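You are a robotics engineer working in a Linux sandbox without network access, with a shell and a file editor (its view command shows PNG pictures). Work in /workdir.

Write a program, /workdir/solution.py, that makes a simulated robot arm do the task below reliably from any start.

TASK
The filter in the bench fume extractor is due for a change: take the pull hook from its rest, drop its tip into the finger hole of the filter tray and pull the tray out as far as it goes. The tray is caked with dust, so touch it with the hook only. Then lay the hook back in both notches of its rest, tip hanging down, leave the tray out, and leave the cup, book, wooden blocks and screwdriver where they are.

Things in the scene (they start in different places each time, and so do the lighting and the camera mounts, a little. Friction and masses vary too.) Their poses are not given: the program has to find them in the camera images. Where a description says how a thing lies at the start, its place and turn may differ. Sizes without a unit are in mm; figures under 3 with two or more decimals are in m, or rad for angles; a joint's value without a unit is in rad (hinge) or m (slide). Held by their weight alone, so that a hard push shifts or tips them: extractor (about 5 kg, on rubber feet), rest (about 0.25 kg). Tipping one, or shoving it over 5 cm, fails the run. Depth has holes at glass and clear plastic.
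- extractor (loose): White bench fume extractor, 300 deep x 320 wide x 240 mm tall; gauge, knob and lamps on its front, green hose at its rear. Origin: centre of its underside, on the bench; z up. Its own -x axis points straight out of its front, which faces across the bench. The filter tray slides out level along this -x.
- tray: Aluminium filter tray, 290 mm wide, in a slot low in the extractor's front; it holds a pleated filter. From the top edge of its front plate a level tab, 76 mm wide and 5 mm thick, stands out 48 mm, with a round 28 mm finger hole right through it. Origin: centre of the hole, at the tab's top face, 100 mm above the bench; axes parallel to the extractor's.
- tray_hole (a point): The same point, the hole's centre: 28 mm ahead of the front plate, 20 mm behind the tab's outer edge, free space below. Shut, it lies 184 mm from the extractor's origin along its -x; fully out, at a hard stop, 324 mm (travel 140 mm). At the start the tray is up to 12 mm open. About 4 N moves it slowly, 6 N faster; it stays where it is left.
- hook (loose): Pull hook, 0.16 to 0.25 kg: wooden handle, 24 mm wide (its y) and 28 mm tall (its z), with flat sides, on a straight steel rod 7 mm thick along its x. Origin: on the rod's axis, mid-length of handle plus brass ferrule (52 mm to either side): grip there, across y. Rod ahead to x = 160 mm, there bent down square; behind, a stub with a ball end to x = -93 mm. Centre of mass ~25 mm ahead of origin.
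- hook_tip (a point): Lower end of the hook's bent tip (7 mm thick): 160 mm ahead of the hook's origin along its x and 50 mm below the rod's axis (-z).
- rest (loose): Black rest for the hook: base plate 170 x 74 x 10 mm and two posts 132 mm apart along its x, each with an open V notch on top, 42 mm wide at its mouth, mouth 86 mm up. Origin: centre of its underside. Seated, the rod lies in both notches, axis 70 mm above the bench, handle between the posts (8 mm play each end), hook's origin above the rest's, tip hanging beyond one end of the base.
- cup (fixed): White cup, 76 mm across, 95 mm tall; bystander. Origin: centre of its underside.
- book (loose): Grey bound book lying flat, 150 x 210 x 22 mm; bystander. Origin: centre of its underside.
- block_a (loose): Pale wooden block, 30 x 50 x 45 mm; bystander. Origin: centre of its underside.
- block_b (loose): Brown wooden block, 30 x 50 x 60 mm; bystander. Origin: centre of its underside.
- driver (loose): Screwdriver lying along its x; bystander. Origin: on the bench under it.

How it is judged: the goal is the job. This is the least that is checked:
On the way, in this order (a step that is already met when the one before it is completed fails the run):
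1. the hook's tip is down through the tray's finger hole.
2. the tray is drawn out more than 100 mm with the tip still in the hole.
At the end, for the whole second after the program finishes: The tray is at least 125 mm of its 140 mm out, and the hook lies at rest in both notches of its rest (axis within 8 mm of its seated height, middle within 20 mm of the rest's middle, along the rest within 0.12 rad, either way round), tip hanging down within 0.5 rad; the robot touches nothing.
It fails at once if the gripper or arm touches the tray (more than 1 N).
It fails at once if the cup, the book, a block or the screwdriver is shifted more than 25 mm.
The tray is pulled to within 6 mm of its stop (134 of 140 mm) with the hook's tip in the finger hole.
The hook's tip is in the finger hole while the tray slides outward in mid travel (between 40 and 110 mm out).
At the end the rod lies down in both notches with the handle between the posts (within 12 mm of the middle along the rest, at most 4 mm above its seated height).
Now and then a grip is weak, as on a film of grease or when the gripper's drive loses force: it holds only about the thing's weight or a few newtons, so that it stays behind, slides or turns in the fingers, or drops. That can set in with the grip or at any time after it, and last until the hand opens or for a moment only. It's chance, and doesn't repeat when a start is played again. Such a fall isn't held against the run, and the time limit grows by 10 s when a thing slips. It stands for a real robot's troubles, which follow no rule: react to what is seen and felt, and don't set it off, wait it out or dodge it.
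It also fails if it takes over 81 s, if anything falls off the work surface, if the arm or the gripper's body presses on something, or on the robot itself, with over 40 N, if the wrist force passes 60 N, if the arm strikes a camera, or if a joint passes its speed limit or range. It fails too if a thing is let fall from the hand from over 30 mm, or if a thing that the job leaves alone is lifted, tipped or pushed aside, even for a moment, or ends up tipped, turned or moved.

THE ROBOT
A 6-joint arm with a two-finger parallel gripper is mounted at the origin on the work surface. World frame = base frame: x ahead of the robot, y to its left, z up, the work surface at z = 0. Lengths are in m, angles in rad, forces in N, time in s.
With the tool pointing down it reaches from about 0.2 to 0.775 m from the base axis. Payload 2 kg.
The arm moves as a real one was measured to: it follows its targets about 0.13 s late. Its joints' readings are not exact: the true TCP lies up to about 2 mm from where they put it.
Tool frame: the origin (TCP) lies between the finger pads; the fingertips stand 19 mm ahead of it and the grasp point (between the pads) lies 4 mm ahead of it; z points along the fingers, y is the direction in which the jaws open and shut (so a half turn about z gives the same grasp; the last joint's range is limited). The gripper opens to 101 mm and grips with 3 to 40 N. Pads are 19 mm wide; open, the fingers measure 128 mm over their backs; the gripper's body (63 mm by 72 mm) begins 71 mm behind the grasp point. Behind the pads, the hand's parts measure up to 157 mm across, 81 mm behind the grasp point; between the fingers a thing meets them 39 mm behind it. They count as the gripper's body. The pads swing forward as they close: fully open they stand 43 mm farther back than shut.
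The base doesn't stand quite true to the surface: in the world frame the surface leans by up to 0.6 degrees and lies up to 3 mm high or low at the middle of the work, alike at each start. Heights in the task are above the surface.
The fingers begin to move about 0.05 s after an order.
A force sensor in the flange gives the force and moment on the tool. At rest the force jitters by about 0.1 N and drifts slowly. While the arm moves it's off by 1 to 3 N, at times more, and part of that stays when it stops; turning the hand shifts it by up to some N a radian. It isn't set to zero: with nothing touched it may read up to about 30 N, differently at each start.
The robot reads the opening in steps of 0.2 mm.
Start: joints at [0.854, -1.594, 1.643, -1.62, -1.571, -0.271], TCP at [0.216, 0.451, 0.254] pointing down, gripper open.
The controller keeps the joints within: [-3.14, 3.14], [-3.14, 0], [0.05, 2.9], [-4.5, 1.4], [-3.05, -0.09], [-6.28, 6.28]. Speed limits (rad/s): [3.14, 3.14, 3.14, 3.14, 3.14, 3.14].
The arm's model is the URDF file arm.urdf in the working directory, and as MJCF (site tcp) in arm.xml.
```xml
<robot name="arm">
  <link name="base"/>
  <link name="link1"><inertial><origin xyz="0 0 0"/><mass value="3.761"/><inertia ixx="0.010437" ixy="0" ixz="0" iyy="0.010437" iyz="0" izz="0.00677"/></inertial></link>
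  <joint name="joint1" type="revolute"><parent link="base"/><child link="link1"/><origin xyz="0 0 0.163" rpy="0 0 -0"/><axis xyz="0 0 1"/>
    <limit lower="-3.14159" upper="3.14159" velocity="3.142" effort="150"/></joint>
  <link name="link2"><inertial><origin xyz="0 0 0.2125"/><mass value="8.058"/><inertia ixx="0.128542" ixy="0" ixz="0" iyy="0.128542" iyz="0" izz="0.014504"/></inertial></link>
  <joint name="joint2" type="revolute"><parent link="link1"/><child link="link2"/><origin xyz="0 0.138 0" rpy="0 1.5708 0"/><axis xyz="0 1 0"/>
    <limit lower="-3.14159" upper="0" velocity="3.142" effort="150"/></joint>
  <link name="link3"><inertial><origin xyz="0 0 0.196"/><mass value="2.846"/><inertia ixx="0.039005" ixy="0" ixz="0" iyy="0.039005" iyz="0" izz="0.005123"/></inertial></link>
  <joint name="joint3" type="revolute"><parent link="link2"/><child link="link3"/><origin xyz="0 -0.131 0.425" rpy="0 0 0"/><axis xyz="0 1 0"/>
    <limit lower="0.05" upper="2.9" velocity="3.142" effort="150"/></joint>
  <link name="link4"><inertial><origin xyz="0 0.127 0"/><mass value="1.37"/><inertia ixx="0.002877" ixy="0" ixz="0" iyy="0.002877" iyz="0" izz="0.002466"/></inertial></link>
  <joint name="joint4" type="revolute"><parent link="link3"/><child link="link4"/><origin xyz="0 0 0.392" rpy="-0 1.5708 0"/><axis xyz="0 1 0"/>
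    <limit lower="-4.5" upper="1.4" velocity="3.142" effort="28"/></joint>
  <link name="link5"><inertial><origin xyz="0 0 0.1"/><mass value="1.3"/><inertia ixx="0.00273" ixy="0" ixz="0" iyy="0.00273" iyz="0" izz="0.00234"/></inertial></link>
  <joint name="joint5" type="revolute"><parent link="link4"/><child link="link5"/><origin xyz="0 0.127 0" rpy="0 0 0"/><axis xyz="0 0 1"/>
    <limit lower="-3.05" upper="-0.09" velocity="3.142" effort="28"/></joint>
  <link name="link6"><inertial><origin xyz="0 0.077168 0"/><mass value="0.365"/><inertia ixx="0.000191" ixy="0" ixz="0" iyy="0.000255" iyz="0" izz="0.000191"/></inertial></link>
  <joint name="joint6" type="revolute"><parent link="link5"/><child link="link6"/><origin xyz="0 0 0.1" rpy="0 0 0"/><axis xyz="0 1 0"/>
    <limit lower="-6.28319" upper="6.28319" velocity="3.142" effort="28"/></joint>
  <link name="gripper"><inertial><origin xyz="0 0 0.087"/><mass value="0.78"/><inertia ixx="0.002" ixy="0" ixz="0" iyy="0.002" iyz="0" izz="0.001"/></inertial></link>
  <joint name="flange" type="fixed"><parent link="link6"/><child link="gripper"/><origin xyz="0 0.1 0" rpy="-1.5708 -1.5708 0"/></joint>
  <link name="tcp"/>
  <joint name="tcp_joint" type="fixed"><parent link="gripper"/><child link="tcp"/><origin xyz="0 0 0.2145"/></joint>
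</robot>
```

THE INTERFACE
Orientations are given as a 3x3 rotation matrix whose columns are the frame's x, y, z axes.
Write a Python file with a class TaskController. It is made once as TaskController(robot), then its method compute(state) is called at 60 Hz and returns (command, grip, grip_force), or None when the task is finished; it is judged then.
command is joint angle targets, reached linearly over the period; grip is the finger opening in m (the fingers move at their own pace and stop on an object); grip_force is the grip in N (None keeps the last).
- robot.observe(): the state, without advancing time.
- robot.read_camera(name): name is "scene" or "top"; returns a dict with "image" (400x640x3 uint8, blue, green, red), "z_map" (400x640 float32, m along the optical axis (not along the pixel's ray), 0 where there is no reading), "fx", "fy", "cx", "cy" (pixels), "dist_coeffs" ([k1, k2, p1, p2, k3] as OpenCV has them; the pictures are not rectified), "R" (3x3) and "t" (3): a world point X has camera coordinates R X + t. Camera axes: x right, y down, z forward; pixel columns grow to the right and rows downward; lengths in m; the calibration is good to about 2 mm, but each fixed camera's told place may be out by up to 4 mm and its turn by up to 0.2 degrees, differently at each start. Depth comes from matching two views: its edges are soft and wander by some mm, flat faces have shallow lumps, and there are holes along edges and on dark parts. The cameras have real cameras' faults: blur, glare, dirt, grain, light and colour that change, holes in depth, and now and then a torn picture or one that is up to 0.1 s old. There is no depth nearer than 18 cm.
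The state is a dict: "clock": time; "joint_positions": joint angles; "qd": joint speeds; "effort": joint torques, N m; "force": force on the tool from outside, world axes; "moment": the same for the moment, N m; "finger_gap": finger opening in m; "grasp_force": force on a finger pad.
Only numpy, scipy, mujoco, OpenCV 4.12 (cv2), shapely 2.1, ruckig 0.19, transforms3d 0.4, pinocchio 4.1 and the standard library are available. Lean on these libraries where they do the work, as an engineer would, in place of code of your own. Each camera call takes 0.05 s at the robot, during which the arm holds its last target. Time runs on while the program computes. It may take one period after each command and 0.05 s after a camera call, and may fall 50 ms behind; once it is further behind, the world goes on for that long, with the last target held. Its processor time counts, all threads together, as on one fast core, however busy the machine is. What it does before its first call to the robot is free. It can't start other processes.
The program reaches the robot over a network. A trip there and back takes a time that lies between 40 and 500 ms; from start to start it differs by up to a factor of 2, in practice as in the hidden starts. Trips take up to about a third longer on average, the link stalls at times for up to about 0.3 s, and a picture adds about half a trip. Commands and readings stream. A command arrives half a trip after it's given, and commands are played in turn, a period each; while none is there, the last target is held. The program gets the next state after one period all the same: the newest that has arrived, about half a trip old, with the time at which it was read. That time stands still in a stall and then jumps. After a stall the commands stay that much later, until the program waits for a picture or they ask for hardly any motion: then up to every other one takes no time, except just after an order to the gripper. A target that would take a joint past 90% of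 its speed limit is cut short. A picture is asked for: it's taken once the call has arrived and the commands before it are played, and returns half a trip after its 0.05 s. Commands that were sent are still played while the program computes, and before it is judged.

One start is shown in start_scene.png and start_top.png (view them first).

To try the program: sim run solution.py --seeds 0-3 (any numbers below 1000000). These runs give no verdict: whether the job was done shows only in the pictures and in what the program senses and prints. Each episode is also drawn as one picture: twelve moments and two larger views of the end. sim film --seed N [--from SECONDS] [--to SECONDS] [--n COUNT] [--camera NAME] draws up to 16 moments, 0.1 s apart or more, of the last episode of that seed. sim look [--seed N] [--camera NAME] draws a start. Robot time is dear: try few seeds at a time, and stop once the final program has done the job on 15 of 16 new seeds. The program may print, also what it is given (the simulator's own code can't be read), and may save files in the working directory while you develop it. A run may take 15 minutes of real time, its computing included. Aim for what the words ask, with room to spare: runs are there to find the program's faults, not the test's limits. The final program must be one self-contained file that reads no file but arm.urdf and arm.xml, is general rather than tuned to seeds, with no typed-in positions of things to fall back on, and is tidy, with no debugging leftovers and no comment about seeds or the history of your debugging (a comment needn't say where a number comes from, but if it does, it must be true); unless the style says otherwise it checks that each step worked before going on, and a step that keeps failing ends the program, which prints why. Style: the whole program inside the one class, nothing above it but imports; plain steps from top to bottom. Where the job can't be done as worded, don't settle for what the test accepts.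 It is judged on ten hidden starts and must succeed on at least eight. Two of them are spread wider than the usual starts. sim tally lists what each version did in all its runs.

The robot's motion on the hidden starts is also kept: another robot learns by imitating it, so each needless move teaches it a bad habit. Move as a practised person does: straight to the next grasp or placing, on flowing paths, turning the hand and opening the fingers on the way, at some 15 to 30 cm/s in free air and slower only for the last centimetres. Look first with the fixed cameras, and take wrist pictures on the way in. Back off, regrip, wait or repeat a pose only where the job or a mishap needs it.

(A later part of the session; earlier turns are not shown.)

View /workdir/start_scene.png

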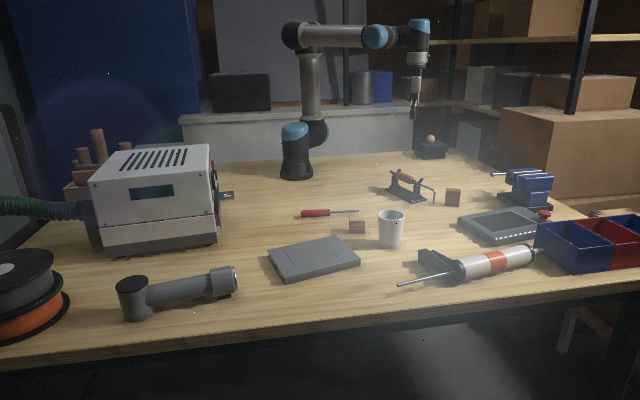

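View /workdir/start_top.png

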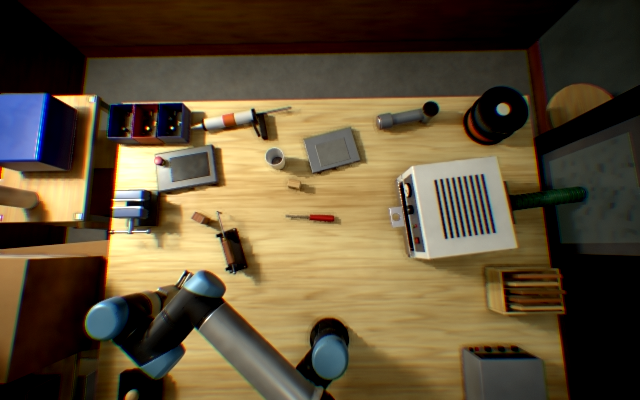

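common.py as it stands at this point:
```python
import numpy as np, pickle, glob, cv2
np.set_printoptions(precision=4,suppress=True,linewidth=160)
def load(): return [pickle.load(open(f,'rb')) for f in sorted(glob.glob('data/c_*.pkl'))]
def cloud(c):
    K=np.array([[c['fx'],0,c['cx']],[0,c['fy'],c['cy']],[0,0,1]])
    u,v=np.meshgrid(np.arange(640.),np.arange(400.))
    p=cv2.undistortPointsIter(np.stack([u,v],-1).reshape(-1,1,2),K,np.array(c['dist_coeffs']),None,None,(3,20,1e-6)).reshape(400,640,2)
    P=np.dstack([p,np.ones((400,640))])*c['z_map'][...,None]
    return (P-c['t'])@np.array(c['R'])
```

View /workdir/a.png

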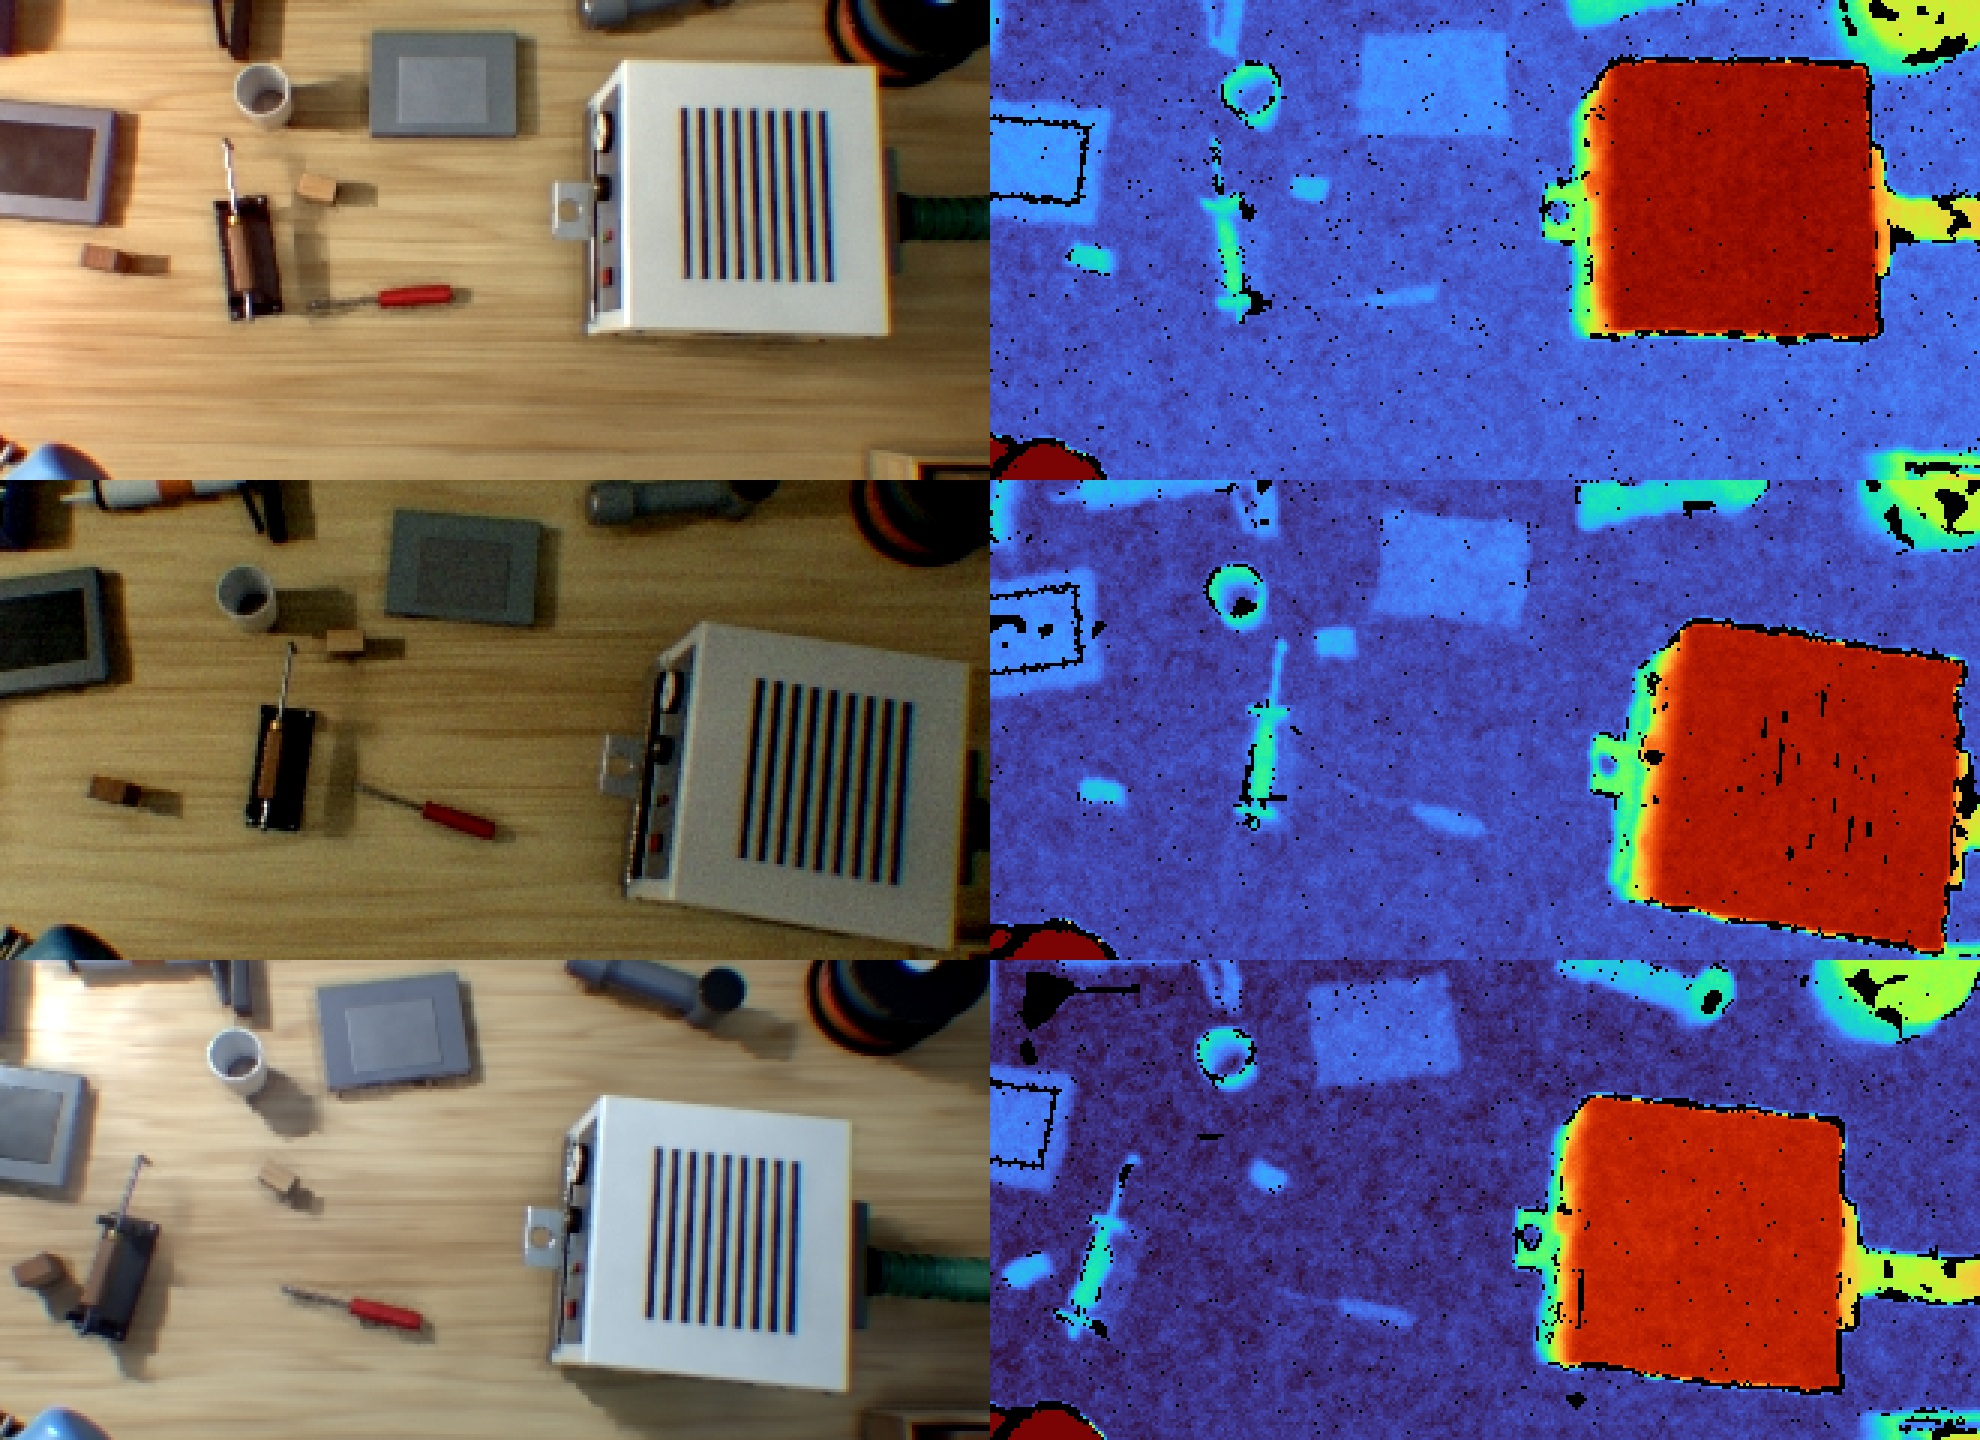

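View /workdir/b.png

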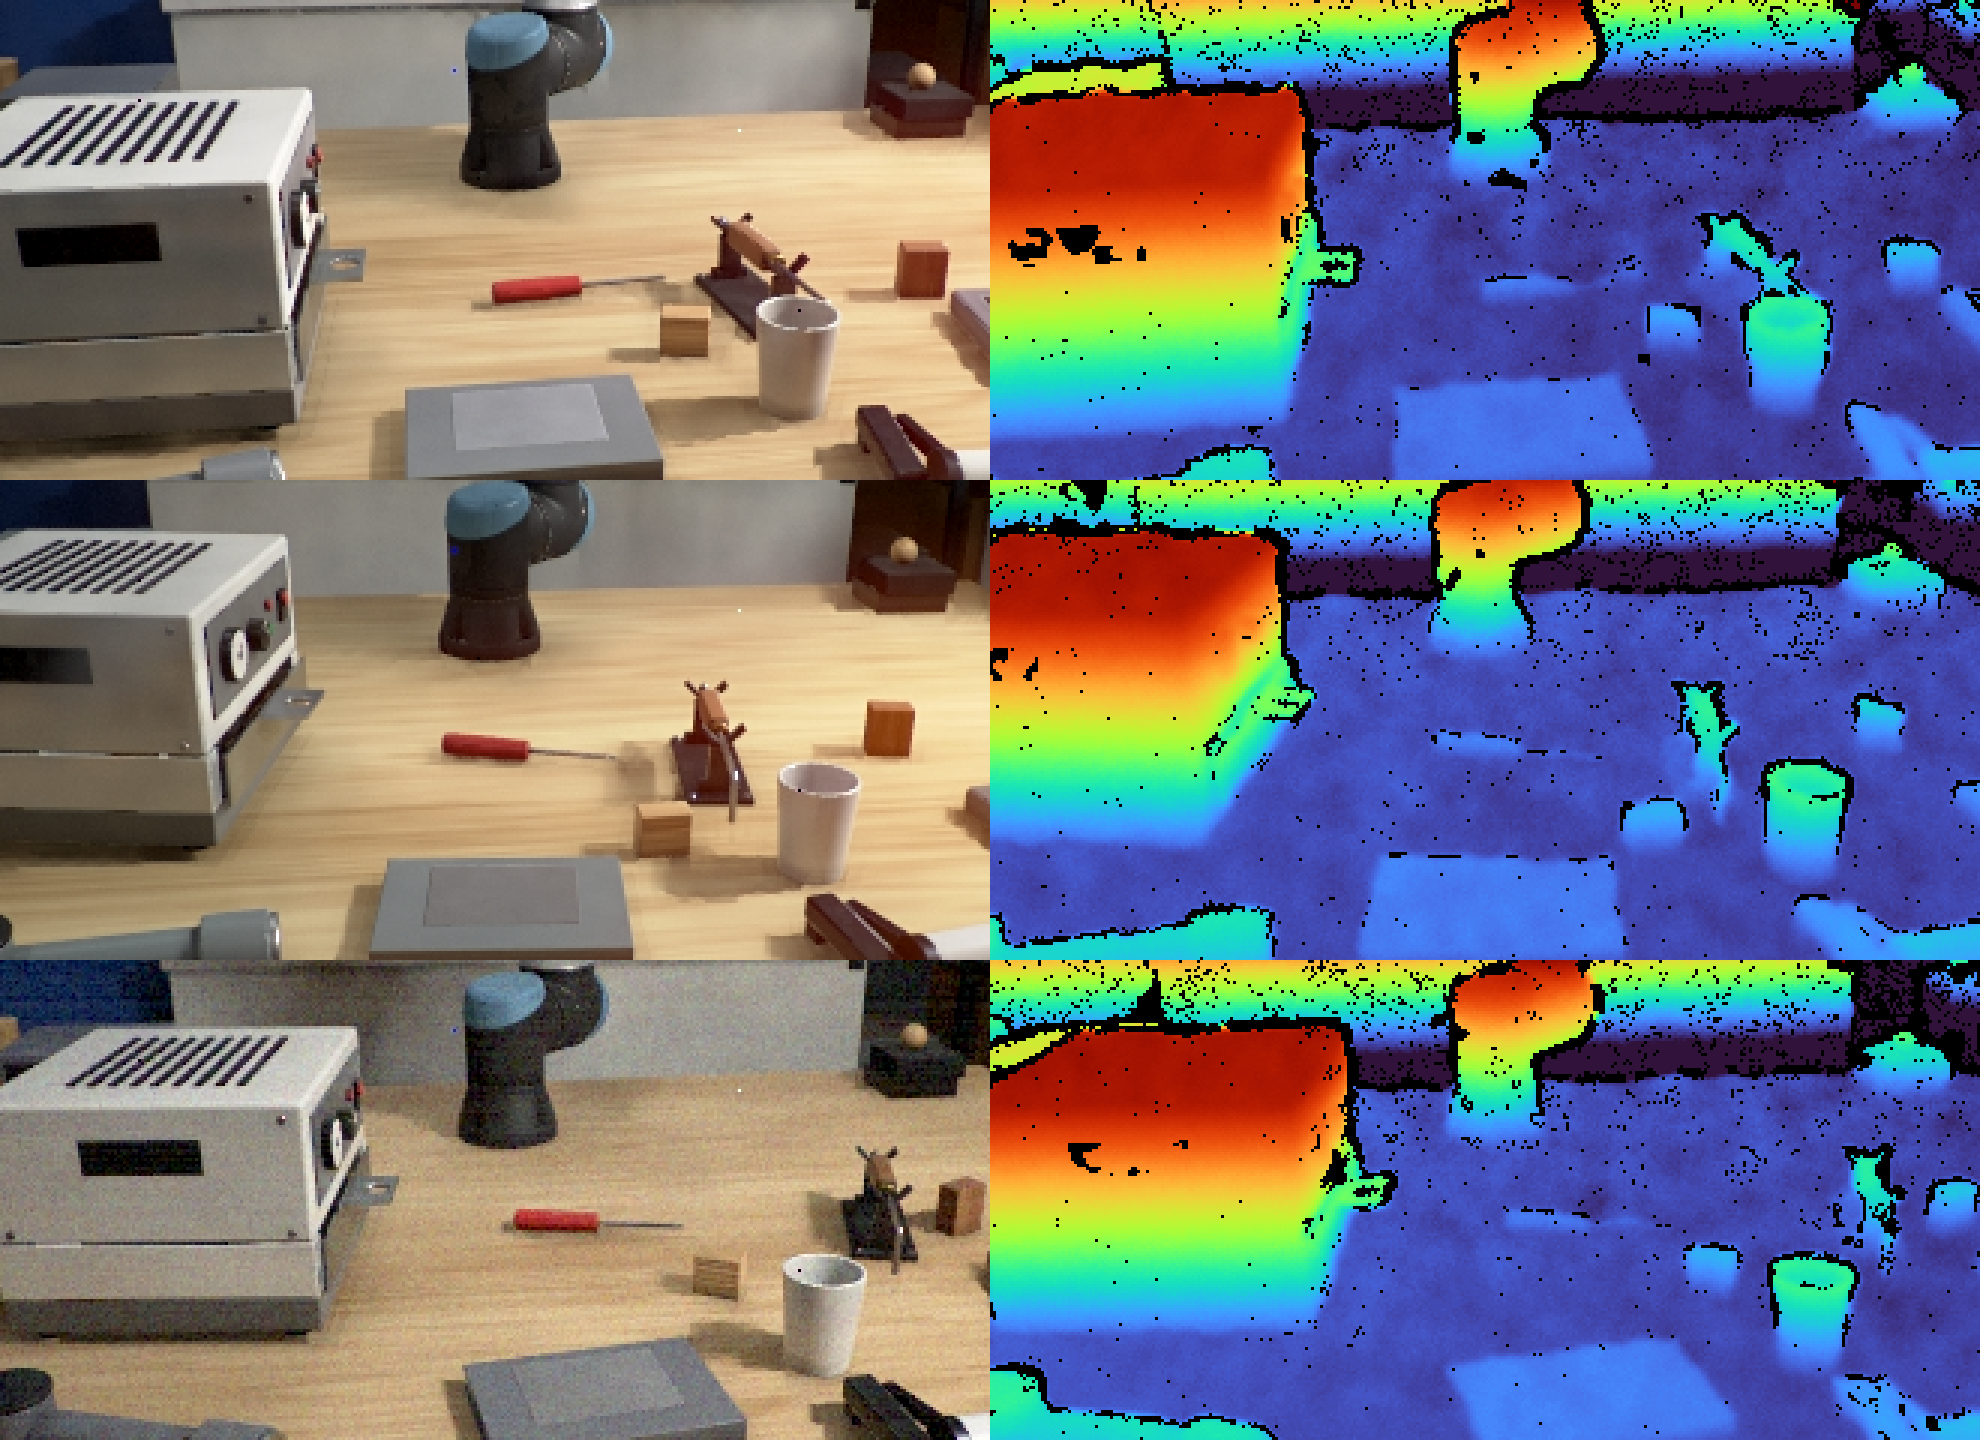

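```bash
cd /workdir; cat > v2.py <<'E'
from common import *
D=load()
def plane(P,v,z0=0):
    m=v&(abs(P[...,2]-z0)<.03)&(P[...,0]>.15)&(P[...,0]<.9)&(abs(P[...,1])<.55)
    Q=P[m]; A=np.c_[Q[:,0]-.5,Q[:,1],np.ones(len(Q))]; w=np.ones(len(Q),bool)
    for t in (.02,.012,.008,.006):
        k=np.linalg.lstsq(A[w],Q[w,2],rcond=None)[0]; r=Q[:,2]-A@k; w=abs(r)<t
    return k,r[w].std()
S={'top':[],'scene':[]}
for d in D:
  for n in S:
    out=[]
    for c in d[n][:2]:
        P=cloud(c); k,s=plane(P,c['z_map']>0); out.append(k*1000)
    m=(abs(P[...,2]-.24)<.02)&(P[...,1]<-.35)&(P[...,1]>-.55)&(P[...,0]>.45)&(P[...,0]<.62)
    Q=P[m]; h=np.median(Q[:,2]-np.c_[Q[:,0]-.5,Q[:,1],np.ones(len(Q))]@k)
    dz=d[n][0]['z_map']-d[n][1]['z_map']; mm=(d[n][0]['z_map']>0)&(d[n][1]['z_map']>0)&(abs(P[...,2])<.02)
    S[n].append(out[0]); print(n,out,round(s*1000,2),round(h*1000,1),np.median(abs(dz[mm]))*1480)
for n in S: print(n,np.mean(S[n],0),np.std(S[n],0))
# ortho crops
def ortho(c,ctr,z,half,res=.001):
    g=np.arange(-half,half,res); X,Y=np.meshgrid(-g,-g,indexing='ij')
    W=np.stack([X+ctr[0],Y+ctr[1],np.full_like(X,z)],-1).reshape(-1,3)
    K=np.array([[c['fx'],0,c['cx']],[0,c['fy'],c['cy']],[0,0,1]])
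    uv=cv2.projectPoints(W,cv2.Rodrigues(c['R'])[0],c['t'],K,np.array(c['dist_coeffs']))[0].reshape(*X.shape,2).astype('f4')
    return uv
rows=[]
for i,d in enumerate(D):
    r=[]
    c=d['top'][0]; P=cloud(c)
    m=(abs(P[...,2]-.07)<.015)&(P[...,0]>.35)&(P[...,0]<.62)&(P[...,1]>0)&(P[...,1]<.45); ctr=np.median(P[m],0)+[.03,0,0]
    m=(abs(P[...,2]-.1)<.015)&(P[...,0]>.3)&(P[...,0]<.75)&(P[...,1]<0)&(P[...,1]>-.45); Q=P[m]; ctr2=Q[np.argsort(-Q[:,1])[:60]].mean(0)
    for ct,z,h,res in((ctr,.07,.16,.0013),(ctr2,.1,.064,.00052)):
        uv=ortho(c,ct,z,h,res)[:246,:246]
        im=cv2.remap(c['image'],uv,None,cv2.INTER_CUBIC); r.append(np.clip(im*(150/np.median(im[...,1])),0,255).astype('u1'))
        for c2 in d['top'][:2]:
            Z=cloud(c2)[...,2]; z=cv2.applyColorMap(np.clip((Z+.02)/.16*255,0,255).astype('u1'),cv2.COLORMAP_TURBO); z[c2['z_map']==0]=0
            r.append(cv2.remap(z,uv,None,0))
    uv=ortho(d['scene'][0],ctr2,.1,.064,.00052)[:246,:246]; r.append(cv2.remap(d['scene'][0]['image'],uv,None,cv2.INTER_CUBIC))
    rows.append(np.hstack(r))
cv2.imwrite('a.png',np.vstack(rows))
E
python3 v2.py
```

View /workdir/a.png

```text
top [array([-3.99  , -8.8953,  8.8627]), array([-4.3308, -9.2565,  8.7675])] 2.95 238.9 4.9754953
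scene [array([-2.0266, -6.5691, -1.8399]), array([-2.6037, -7.0374, -1.7716])] 2.38 240.1 4.161978
top [array([-2.7343, -2.3191, -4.6967]), array([-3.3415, -2.0641, -4.5668])] 2.93 240.5 4.918773
scene [array([-1.1174, -3.5836, -5.801 ]), array([ 0.0217, -3.6716, -5.9896])] 2.17 239.7 4.103756
top [array([-3.1119, -4.7064,  1.2712]), array([-3.0506, -5.1186,  1.2542])] 2.91 240.3 4.8533177
scene [array([-4.3624, -3.2804,  2.2468]), array([-5.2341, -3.8645,  2.4534])] 2.28 237.8 4.039359
top [array([-5.0861, -6.2726,  1.0344]), array([-4.4747, -6.3098,  1.2395])] 2.95 240.3 5.004959
scene [array([-2.7209, -2.5036,  3.0244]), array([-3.0525, -3.6365,  3.0797])] 2.33 240.4 4.1490984
top [array([-3.1371, -5.7262, -7.6478]), array([-3.7472, -5.4794, -7.7226])] 2.96 241.1 5.1360464
scene [array([-3.3885, -8.0301,  2.8521]), array([-3.4065, -7.0868,  2.7579])] 2.2 239.6 4.2763042
top [array([-1.4777, -7.2394,  0.884 ]), array([-1.4555, -7.1755,  0.5704])] 2.89 240.9 4.8758125
scene [array([-0.7571, -4.9507,  0.2357]), array([-1.4506, -4.1649,  0.2634])] 2.25 240.3 4.3712234
top [array([-3.5209, -4.1415, -5.0945]), array([-3.7446, -4.45  , -5.0714])] 2.95 240.9 5.087528
scene [array([-5.4372, -5.5768,  3.311 ]), array([-6.2474, -5.9081,  3.2884])] 2.41 241.8 4.353404
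top [array([ 0.8636, -7.6139, -4.0618]), array([ 0.4345, -6.9518, -4.1362])] 2.94 240.7 4.9546766
scene [array([-5.642 , -4.9902,  2.0237]), array([-5.2992, -6.0222,  1.8284])] 2.27 240.9 3.9967513
top [-2.7743 -5.8643 -1.1811] [1.6786 1.9749 4.9226]
scene [-3.1815 -4.9356  0.7566] [1.7415 1.7008 2.9559]
```

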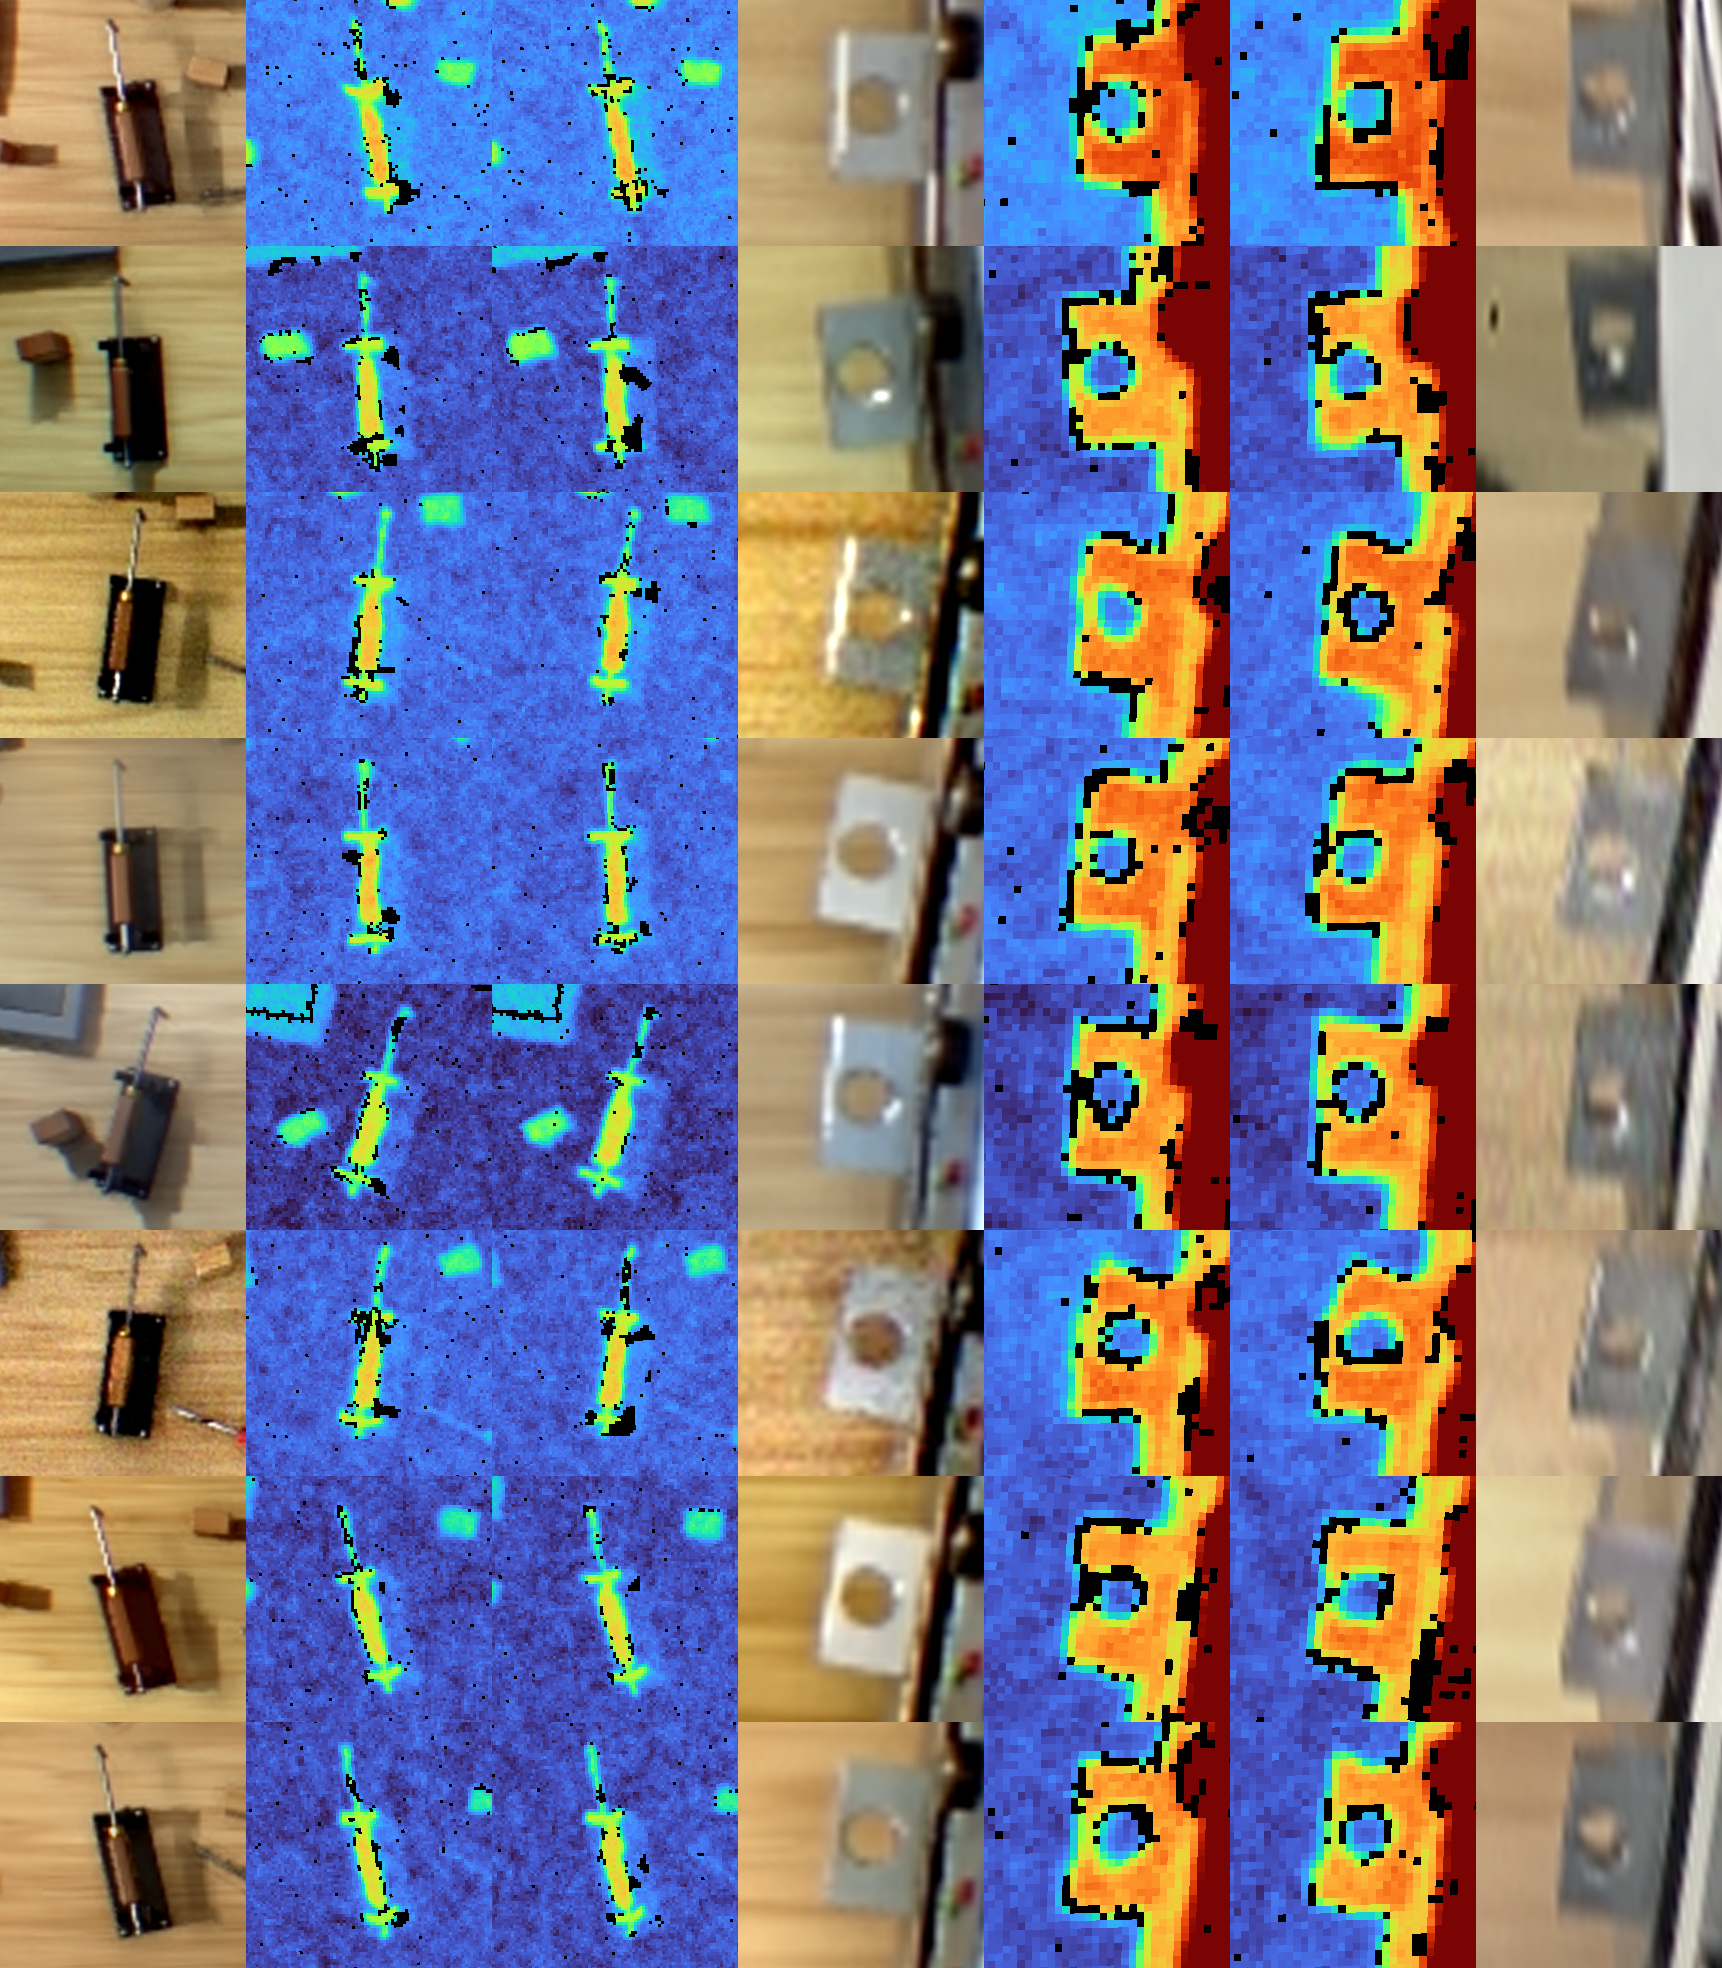

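```bash
cd /workdir; cat > per.py <<'E'
import numpy as np, cv2, shapely
from shapely import box, Point, LineString, union_all
from scipy.optimize import minimize
from scipy.ndimage import map_coordinates
class Per:
    def __init__(s): s.rays={}
    def pose(s,x,y,z,yaw):
        T=np.eye(4); c,n=np.cos(yaw),np.sin(yaw); T[:2,:2]=[[c,-n],[n,c]]; T[:3,3]=x,y,z; return T
    def view(s,name,c):
        K=np.array([[c['fx'],0,c['cx']],[0,c['fy'],c['cy']],[0,0,1]])
        if name not in s.rays:
            u,v=np.meshgrid(np.arange(640.),np.arange(400.))
            p=cv2.undistortPoints(np.stack([u,v],-1).reshape(-1,1,2),K,np.array(c['dist_coeffs'])).reshape(400,640,2)
            s.rays[name]=np.dstack([p,np.ones((400,640))]).astype('f4')
        R=np.array(c['R']); eye=-R.T@c['t']; rays=s.rays[name]@R.astype('f4'); z=c['z_map']
        Q=(rays*z[...,None]+eye)[::3,::3].reshape(-1,3)
        Q=Q[(abs(Q[:,2])<.03)&(np.hypot(Q[:,0],Q[:,1])<.9)&(Q[:,0]>.15)]
        A=np.c_[Q[:,0]-.5,Q[:,1],np.ones(len(Q))]; w=np.ones(len(Q),bool)
        for t in (.02,.012,.008,.006):
            k=np.linalg.lstsq(A[w],Q[w,2],rcond=None)[0]; w=abs(Q[:,2]-A@k)<t
        z=z*(eye[2]/(eye[2]-k[2]))
        return dict(K=K,R=R,eye=eye,rays=rays,z=z,img=c['image'],dist=np.array(c['dist_coeffs']),k=k)
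    def grid(s,v,T,half,res):
        nx,ny=int(half[0]/res),int(half[1]/res)
        X,Y=np.meshgrid(np.arange(-nx,nx+1)*res,np.arange(-ny,ny+1)*res)
        C=(X[...,None]*T[:3,0]+Y[...,None]*T[:3,1]+T[:3,3]-v['eye'])@v['R'].T
        x,y=C[...,0]/C[...,2],C[...,1]/C[...,2]; r=x*x+y*y; k=v['dist']; f=1+r*(k[0]+r*(k[1]+r*k[4]))
        K=v['K']; return (K[0,0]*(x*f+2*k[2]*x*y+k[3]*(r+2*x*x))+K[0,2]).astype('f4'),(K[1,1]*(y*f+k[2]*(r+2*y*y)+2*k[3]*x*y)+K[1,2]).astype('f4')
    def evidence(s,views,T,half,res,behind,front):
        out=0
        for v in views:
            n=T[:3,2]; d=(v['eye']-T[:3,3])@n
            h=(d+(v['rays']@n.astype('f4'))*v['z'])*np.sign(d)
            e=np.clip((h+behind)/(.4*behind),-1,1); e[(v['z']==0)|(h>front)]=0
            out=out+cv2.remap(e.astype('f4'),*s.grid(v,T,half,res),cv2.INTER_LINEAR)
        return out/len(views)
    def template(s,shape,ignore=None,step=.002,halo=.012):
        b=shape.buffer(halo); x0,y0,x1,y1=b.bounds
        X,Y=[a.ravel() for a in np.meshgrid((np.arange(x0//step,x1/step)+.5)*step,(np.arange(y0//step,y1/step)+.5)*step)]
        keep=shapely.contains_xy(b.difference(shape.buffer(-1.5*halo)),X,Y)
        if ignore is not None: keep&=~shapely.contains_xy(ignore,X,Y)
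        X,Y=X[keep],Y[keep]; ins=shapely.contains_xy(shape,X,Y)
        return np.c_[X,Y],np.where(ins,.5/ins.sum(),-.5/(~ins).sum())
    def search(s,E,res,tp,angles):
        p,w=tp; r=int(np.linalg.norm(p,axis=1).max()/res)+2; best=(-9,)
        for a in angles:
            q=np.rint(p@s.pose(0,0,0,a)[:2,:2].T/res).astype(int)+r
            ker=np.zeros((2*r+1,2*r+1),'f4'); np.add.at(ker,(q[:,1],q[:,0]),w)
            _,m,_,(i,j)=cv2.minMaxLoc(cv2.filter2D(E,-1,ker,borderType=cv2.BORDER_CONSTANT))
            best=max(best,(m,(i-E.shape[1]//2)*res,(j-E.shape[0]//2)*res,a))
        return best
    def refine(s,E,res,tp,x0,turn=True):
        p,w=tp; E=cv2.GaussianBlur(E,(0,0),.002/res); c=np.array(E.shape[::-1])//2
        def f(x):
            q=(p@s.pose(0,0,0,x0[2]+x[2]*10*turn)[:2,:2].T+x0[:2]+x[:2])/res+c
            return -w@map_coordinates(E,q.T[::-1],order=1)
        r=minimize(f,np.zeros(3),method='Nelder-Mead',options=dict(initial_simplex=np.r_[np.zeros((1,3)),np.eye(3)*.004],xatol=1e-4,fatol=1e-3))
        return -r.fun,x0[0]+r.x[0],x0[1]+r.x[1],x0[2]+r.x[2]*10*turn
E
cat > t1.py <<'E'
from common import *
from per import *
import time
cv2.setNumThreads(1)
D=load(); s=Per()
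hook=union_all([box(-.052,-.012,.042,.012),box(-.093,-.005,.164,.005),box(.061,-.026,.071,.026),box(-.071,-.026,-.061,.026)])
TH=s.template(hook); TE=s.template(box(-.15,-.16,.15,.16),step=.004)
TT=s.template(box(-.02,-.038,.04,.038).difference(Point(0,0).buffer(.014)),ignore=box(.02,-1,1,1))
rows=[]
def draw(E,res,tp,r):
    im=cv2.cvtColor(((E+1)*127).astype('u1'),cv2.COLOR_GRAY2BGR); return im
for d in D:
    t0=time.process_time()
    top=[s.view('top',c) for c in d['top']]; sc=[s.view('scene',c) for c in d['scene']]
    t1=time.process_time()
    T=s.pose(.5,0,.076,0); E=s.evidence(top[:1],T,(.4,.75),.005,.04,.03)
    h=s.search(E,.005,TH,np.radians(np.arange(0,360,6)))
    t2=time.process_time()
    H=s.pose(.5+h[1],h[2],.076,h[3])
    print('hook',np.array(h),t1-t0,t2-t1)
    for vs in [[v] for v in top]+[sc]:
        print('   ',np.array(s.refine(s.evidence(vs,H,(.2,.06),.001,.04,.03),.001,TH,np.zeros(3)))*1000)
    T=s.pose(.5,0,.24,0); E=s.evidence(top[:1],T,(.4,.85),.008,.025,.03)
    h=s.search(E,.008,TE,np.radians(np.arange(-130,-50,3))); X=s.pose(.5+h[1],h[2],.24,h[3]); print('ext',np.array(h))
    for vs in [[v] for v in top]+[sc]:
        r=s.refine(s.evidence(vs,X,(.2,.2),.002,.025,.03),.002,TE,np.zeros(3)); print('   ',np.array(r)*1000)
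    r=s.refine(s.evidence(top,X,(.2,.2),.002,.025,.03),.002,TE,np.zeros(3))
    X=X@s.pose(r[1],r[2],0,r[3]); B=X@s.pose(-.184,0,-.14,0)
    for vs in [[v] for v in top]+[[v] for v in sc]:
        r=s.refine(s.evidence(vs,B,(.06,.07),.001,.045,.03),.001,TT,np.zeros(3),False); print('  tab',np.array(r)*1000)
    row=[]
    for vs in (top,sc):
        g=s.grid(vs[0],B,(.06,.07),.0005); im=cv2.remap(vs[0]['img'],*g,cv2.INTER_CUBIC)
        E=s.evidence(vs,B,(.06,.07),.0005,.045,.03); e=draw(E,0,0,0)
        r=s.refine(E,.0005,TT,np.zeros(3),False)
        for a in (im,e):
            cv2.circle(a,(int(120+r[1]/.0005),int(140+r[2]/.0005)),28,(0,0,255)); row.append(a)
    rows.append(np.vstack(row))
cv2.imwrite('a.png',np.hstack(rows))
E
python3 t1.py
```

View /workdir/a.png

```text
hook [0.5764 0.01   0.23   0.2094] 0.11783157700000002 0.18597314600000003
    [604.2389   0.1419  -0.8803 -28.7678]
    [618.6271   0.2382  -0.8617 -39.8584]
    [617.504    0.0785  -1.3936 -41.4664]
    [327.4889  10.3055  -8.8907 -44.8336]
ext [ 0.584   0.064  -0.392  -1.5882]
    [600.211   -3.0367   2.7948   7.0136]
    [611.9794  -3.9967   1.9946   0.0693]
    [614.1942  -3.9851   2.0124   0.1945]
    [281.3089  -2.4874  37.7861 -28.5821]
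  tab [700.3102   1.9986  -2.0184   0.    ]
  tab [706.8277   2.9998  -2.0001   0.    ]
  tab [702.5659   2.3909  -2.0027   0.    ]
  tab [462.451   -2.0125  11.0032   0.    ]
  tab [487.9424  -0.9971  14.0245   0.    ]
  tab [502.2442  -0.9988   9.9788   0.    ]
hook [ 0.5571 -0.09    0.405   0.    ] 0.05352104199999985 0.1954728349999999
    [618.5702  -1.9553  -3.1163  53.4293]
    [620.4922  -2.2412  -3.3187  49.7716]
    [628.0435  -1.9464  -3.3087  55.8703]
    [324.8662  27.2106 -19.4472  47.7992]
ext [ 0.6269 -0.064  -0.296  -1.4835]
    [668.9099   0.553    2.8669  18.8645]
    [642.8551   0.7006   2.7892  12.5569]
    [641.8635   0.7548   2.3814  22.5244]
    [284.8382  12.687    5.8138  34.1996]
  tab [732.9521   2.9984   1.0036   0.    ]
  tab [726.0432   2.0344   2.0001   0.    ]
  tab [722.5166   3.0169   2.0015   0.    ]
  tab [369.2592   8.9827  16.0041   0.    ]
  tab [360.9632  10.0099  16.0001   0.    ]
  tab [419.9977  11.0005  22.9999   0.    ]
hook [ 0.6092 -0.01    0.21    6.1785] 0.03206677700000027 0.1769377839999997
    [621.8005  -2.3858  -0.1259 -18.3356]
    [632.8047  -2.4477   0.318  -32.2063]
    [583.8165  -2.4183   0.7783 -20.5241]
    [404.9397   8.1574  -2.6548 -22.8453]
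ext [ 0.5748 -0.056  -0.416  -1.7453]
    [590.3789  -3.8926   1.9993   0.1506]
    [594.8697  -2.0034   1.9896   0.0013]
    [592.6389  -0.8846   1.0058  -7.0104]
    [172.1875   5.9034   6.2331 -15.9075]
  tab [712.4907  -4.003    0.9995   0.    ]
  tab [731.0034  -3.0006   0.0037   0.    ]
  tab [702.9499  -3.0001  -0.9978   0.    ]
  tab [449.2284  -4.0001  -5.9939   0.    ]
  tab [425.6792  -6.9802  -2.0348   0.    ]
  tab [423.9619  -5.0039   0.0322   0.    ]
hook [ 0.5556 -0.085   0.275   0.    ] 0.04268085899999985 0.197832848
    [617.8449   1.9119  -2.2087  57.2942]
    [630.1148   3.0866  -3.0485  63.5578]
    [644.908    2.8205  -2.305   56.1296]
    [339.9965  32.4792  -9.3115  41.9486]
ext [ 0.5868  0.04   -0.368  -1.7453]
    [637.0013   3.7984  -2.2422 -21.7653]
    [647.462    3.6988  -2.1739 -15.556 ]
    [643.463    3.7929  -2.194  -23.3212]
    [198.6569 -16.0148   3.987    0.04  ]
  tab [701.5455  -3.9997   2.0137   0.    ]
  tab [690.0388  -4.0458   1.9978   0.    ]
  tab [701.9662  -3.9631   2.0314   0.    ]
  tab [454.9153  -5.9993   1.9841   0.    ]
  tab [475.374   -5.0113  -0.5285   0.    ]
  tab [455.4602  -5.0033   1.0035   0.    ]
hook [ 0.5659 -0.05    0.405   5.969 ] 0.036808441999999886 0.1833991319999999
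    [612.0485   1.4123  -1.7874  45.3651]
    [639.3689   0.8265  -1.219   36.9151]
    [642.1014   1.143   -1.6885  43.1186]
    [416.0284  19.8023  -9.0527 -20.971 ]
ext [ 0.6399 -0.032  -0.352  -1.693 ]
    [638.9039   0.5831   1.027   10.2361]
    [665.3043  -0.7468   0.2252  12.6827]
    [627.6957   0.       0.       0.    ]
    [198.4273  20.1068   8.9358  34.714 ]
  tab [695.849    4.9979  -0.9969   0.    ]
  tab [704.6433   4.       0.       0.    ]
  tab [680.3702   5.003   -0.0035   0.    ]
  tab [395.7622   0.9933   8.0001   0.    ]
  tab [405.5979   4.9856   6.9937   0.    ]
  tab [412.9201   4.9997   7.9997   0.    ]
hook [ 0.5566 -0.035   0.24    6.1785] 0.036002481000000586 0.17428789199999972
    [600.9392  -0.5378   3.6064 -29.3785]
    [596.0472   0.6743   3.7091 -30.96  ]
    [607.6443   0.7975   3.074  -31.6914]
    [446.3749   8.0659  -5.6307 -57.1595]
ext [ 0.6078 -0.032  -0.36   -1.7453]
    [640.5324  -4.1515   0.1328 -20.8653]
    [630.9406  -4.9811  -0.4065 -32.8602]
    [647.9088  -5.2506  -0.2325 -31.0468]
    [260.2747   5.9938  38.04    -0.3084]
  tab [713.2574  -1.9998  -1.0003   0.    ]
  tab [706.4373  -2.9954  -0.9952   0.    ]
  tab [720.5683  -2.0044  -0.9955   0.    ]
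  tab [380.5579  -1.9794   2.4938   0.    ]
  tab [412.6343  -5.0032   1.9558   0.    ]
  tab [393.3334  -7.0001   7.9625   0.    ]
hook [ 0.5953 -0.05    0.29    0.2094] 0.040650596999999955 0.1812200190000004
    [653.969   -0.0174  -1.5209  44.2117]
    [649.6365  -1.3403  -1.4527  30.2295]
    [642.7337   0.3831  -0.8161  40.087 ]
    [288.3224  10.456    4.0585 -43.6986]
ext [ 0.6123  0.056  -0.416  -1.7453]
    [639.2527   4.       0.       0.    ]
    [651.324    3.0987  -0.9593  -6.8403]
    [653.9497   4.       0.       0.    ]
    [184.4952 -15.9872  -9.7335  43.1747]
  tab [713.4153  -0.9947   1.9997   0.    ]
  tab [714.1192  -1.0051   1.9984   0.    ]
  tab [742.333   -0.9977   1.9987   0.    ]
  tab [448.1394  -1.9988  -1.9996   0.    ]
  tab [399.7124  -4.0017  -3.0083   0.    ]
  tab [429.0742  -3.0017  -3.9909   0.    ]
hook [ 0.6305 -0.01    0.225   0.2094] 0.03738537300000022 0.18117335899999976
    [627.5891  -0.0771   1.3816   5.2318]
    [645.3031  -0.8889   1.0817   7.3102]
    [632.4688  -0.0964   0.6006  10.8426]
    [285.355   10.5877  -2.966  -31.6756]
ext [ 0.6271  0.072  -0.368  -1.693 ]
    [647.3867  -0.0122  -2.0354  -0.5687]
    [676.6225  -0.0025  -2.0142  -0.135 ]
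    [652.2423  -0.3633  -2.4048 -10.7727]
    [178.6416  11.4198   4.825  -71.7142]
  tab [693.8129   1.0022   1.9971   0.    ]
  tab [726.3834   2.       3.       0.    ]
  tab [745.277    1.8279   1.0003   0.    ]
  tab [482.0351  -3.9982   3.0059   0.    ]
  tab [478.7644  -4.0015   5.0073   0.    ]
  tab [449.6613  -5.0014   3.0007   0.    ]
```

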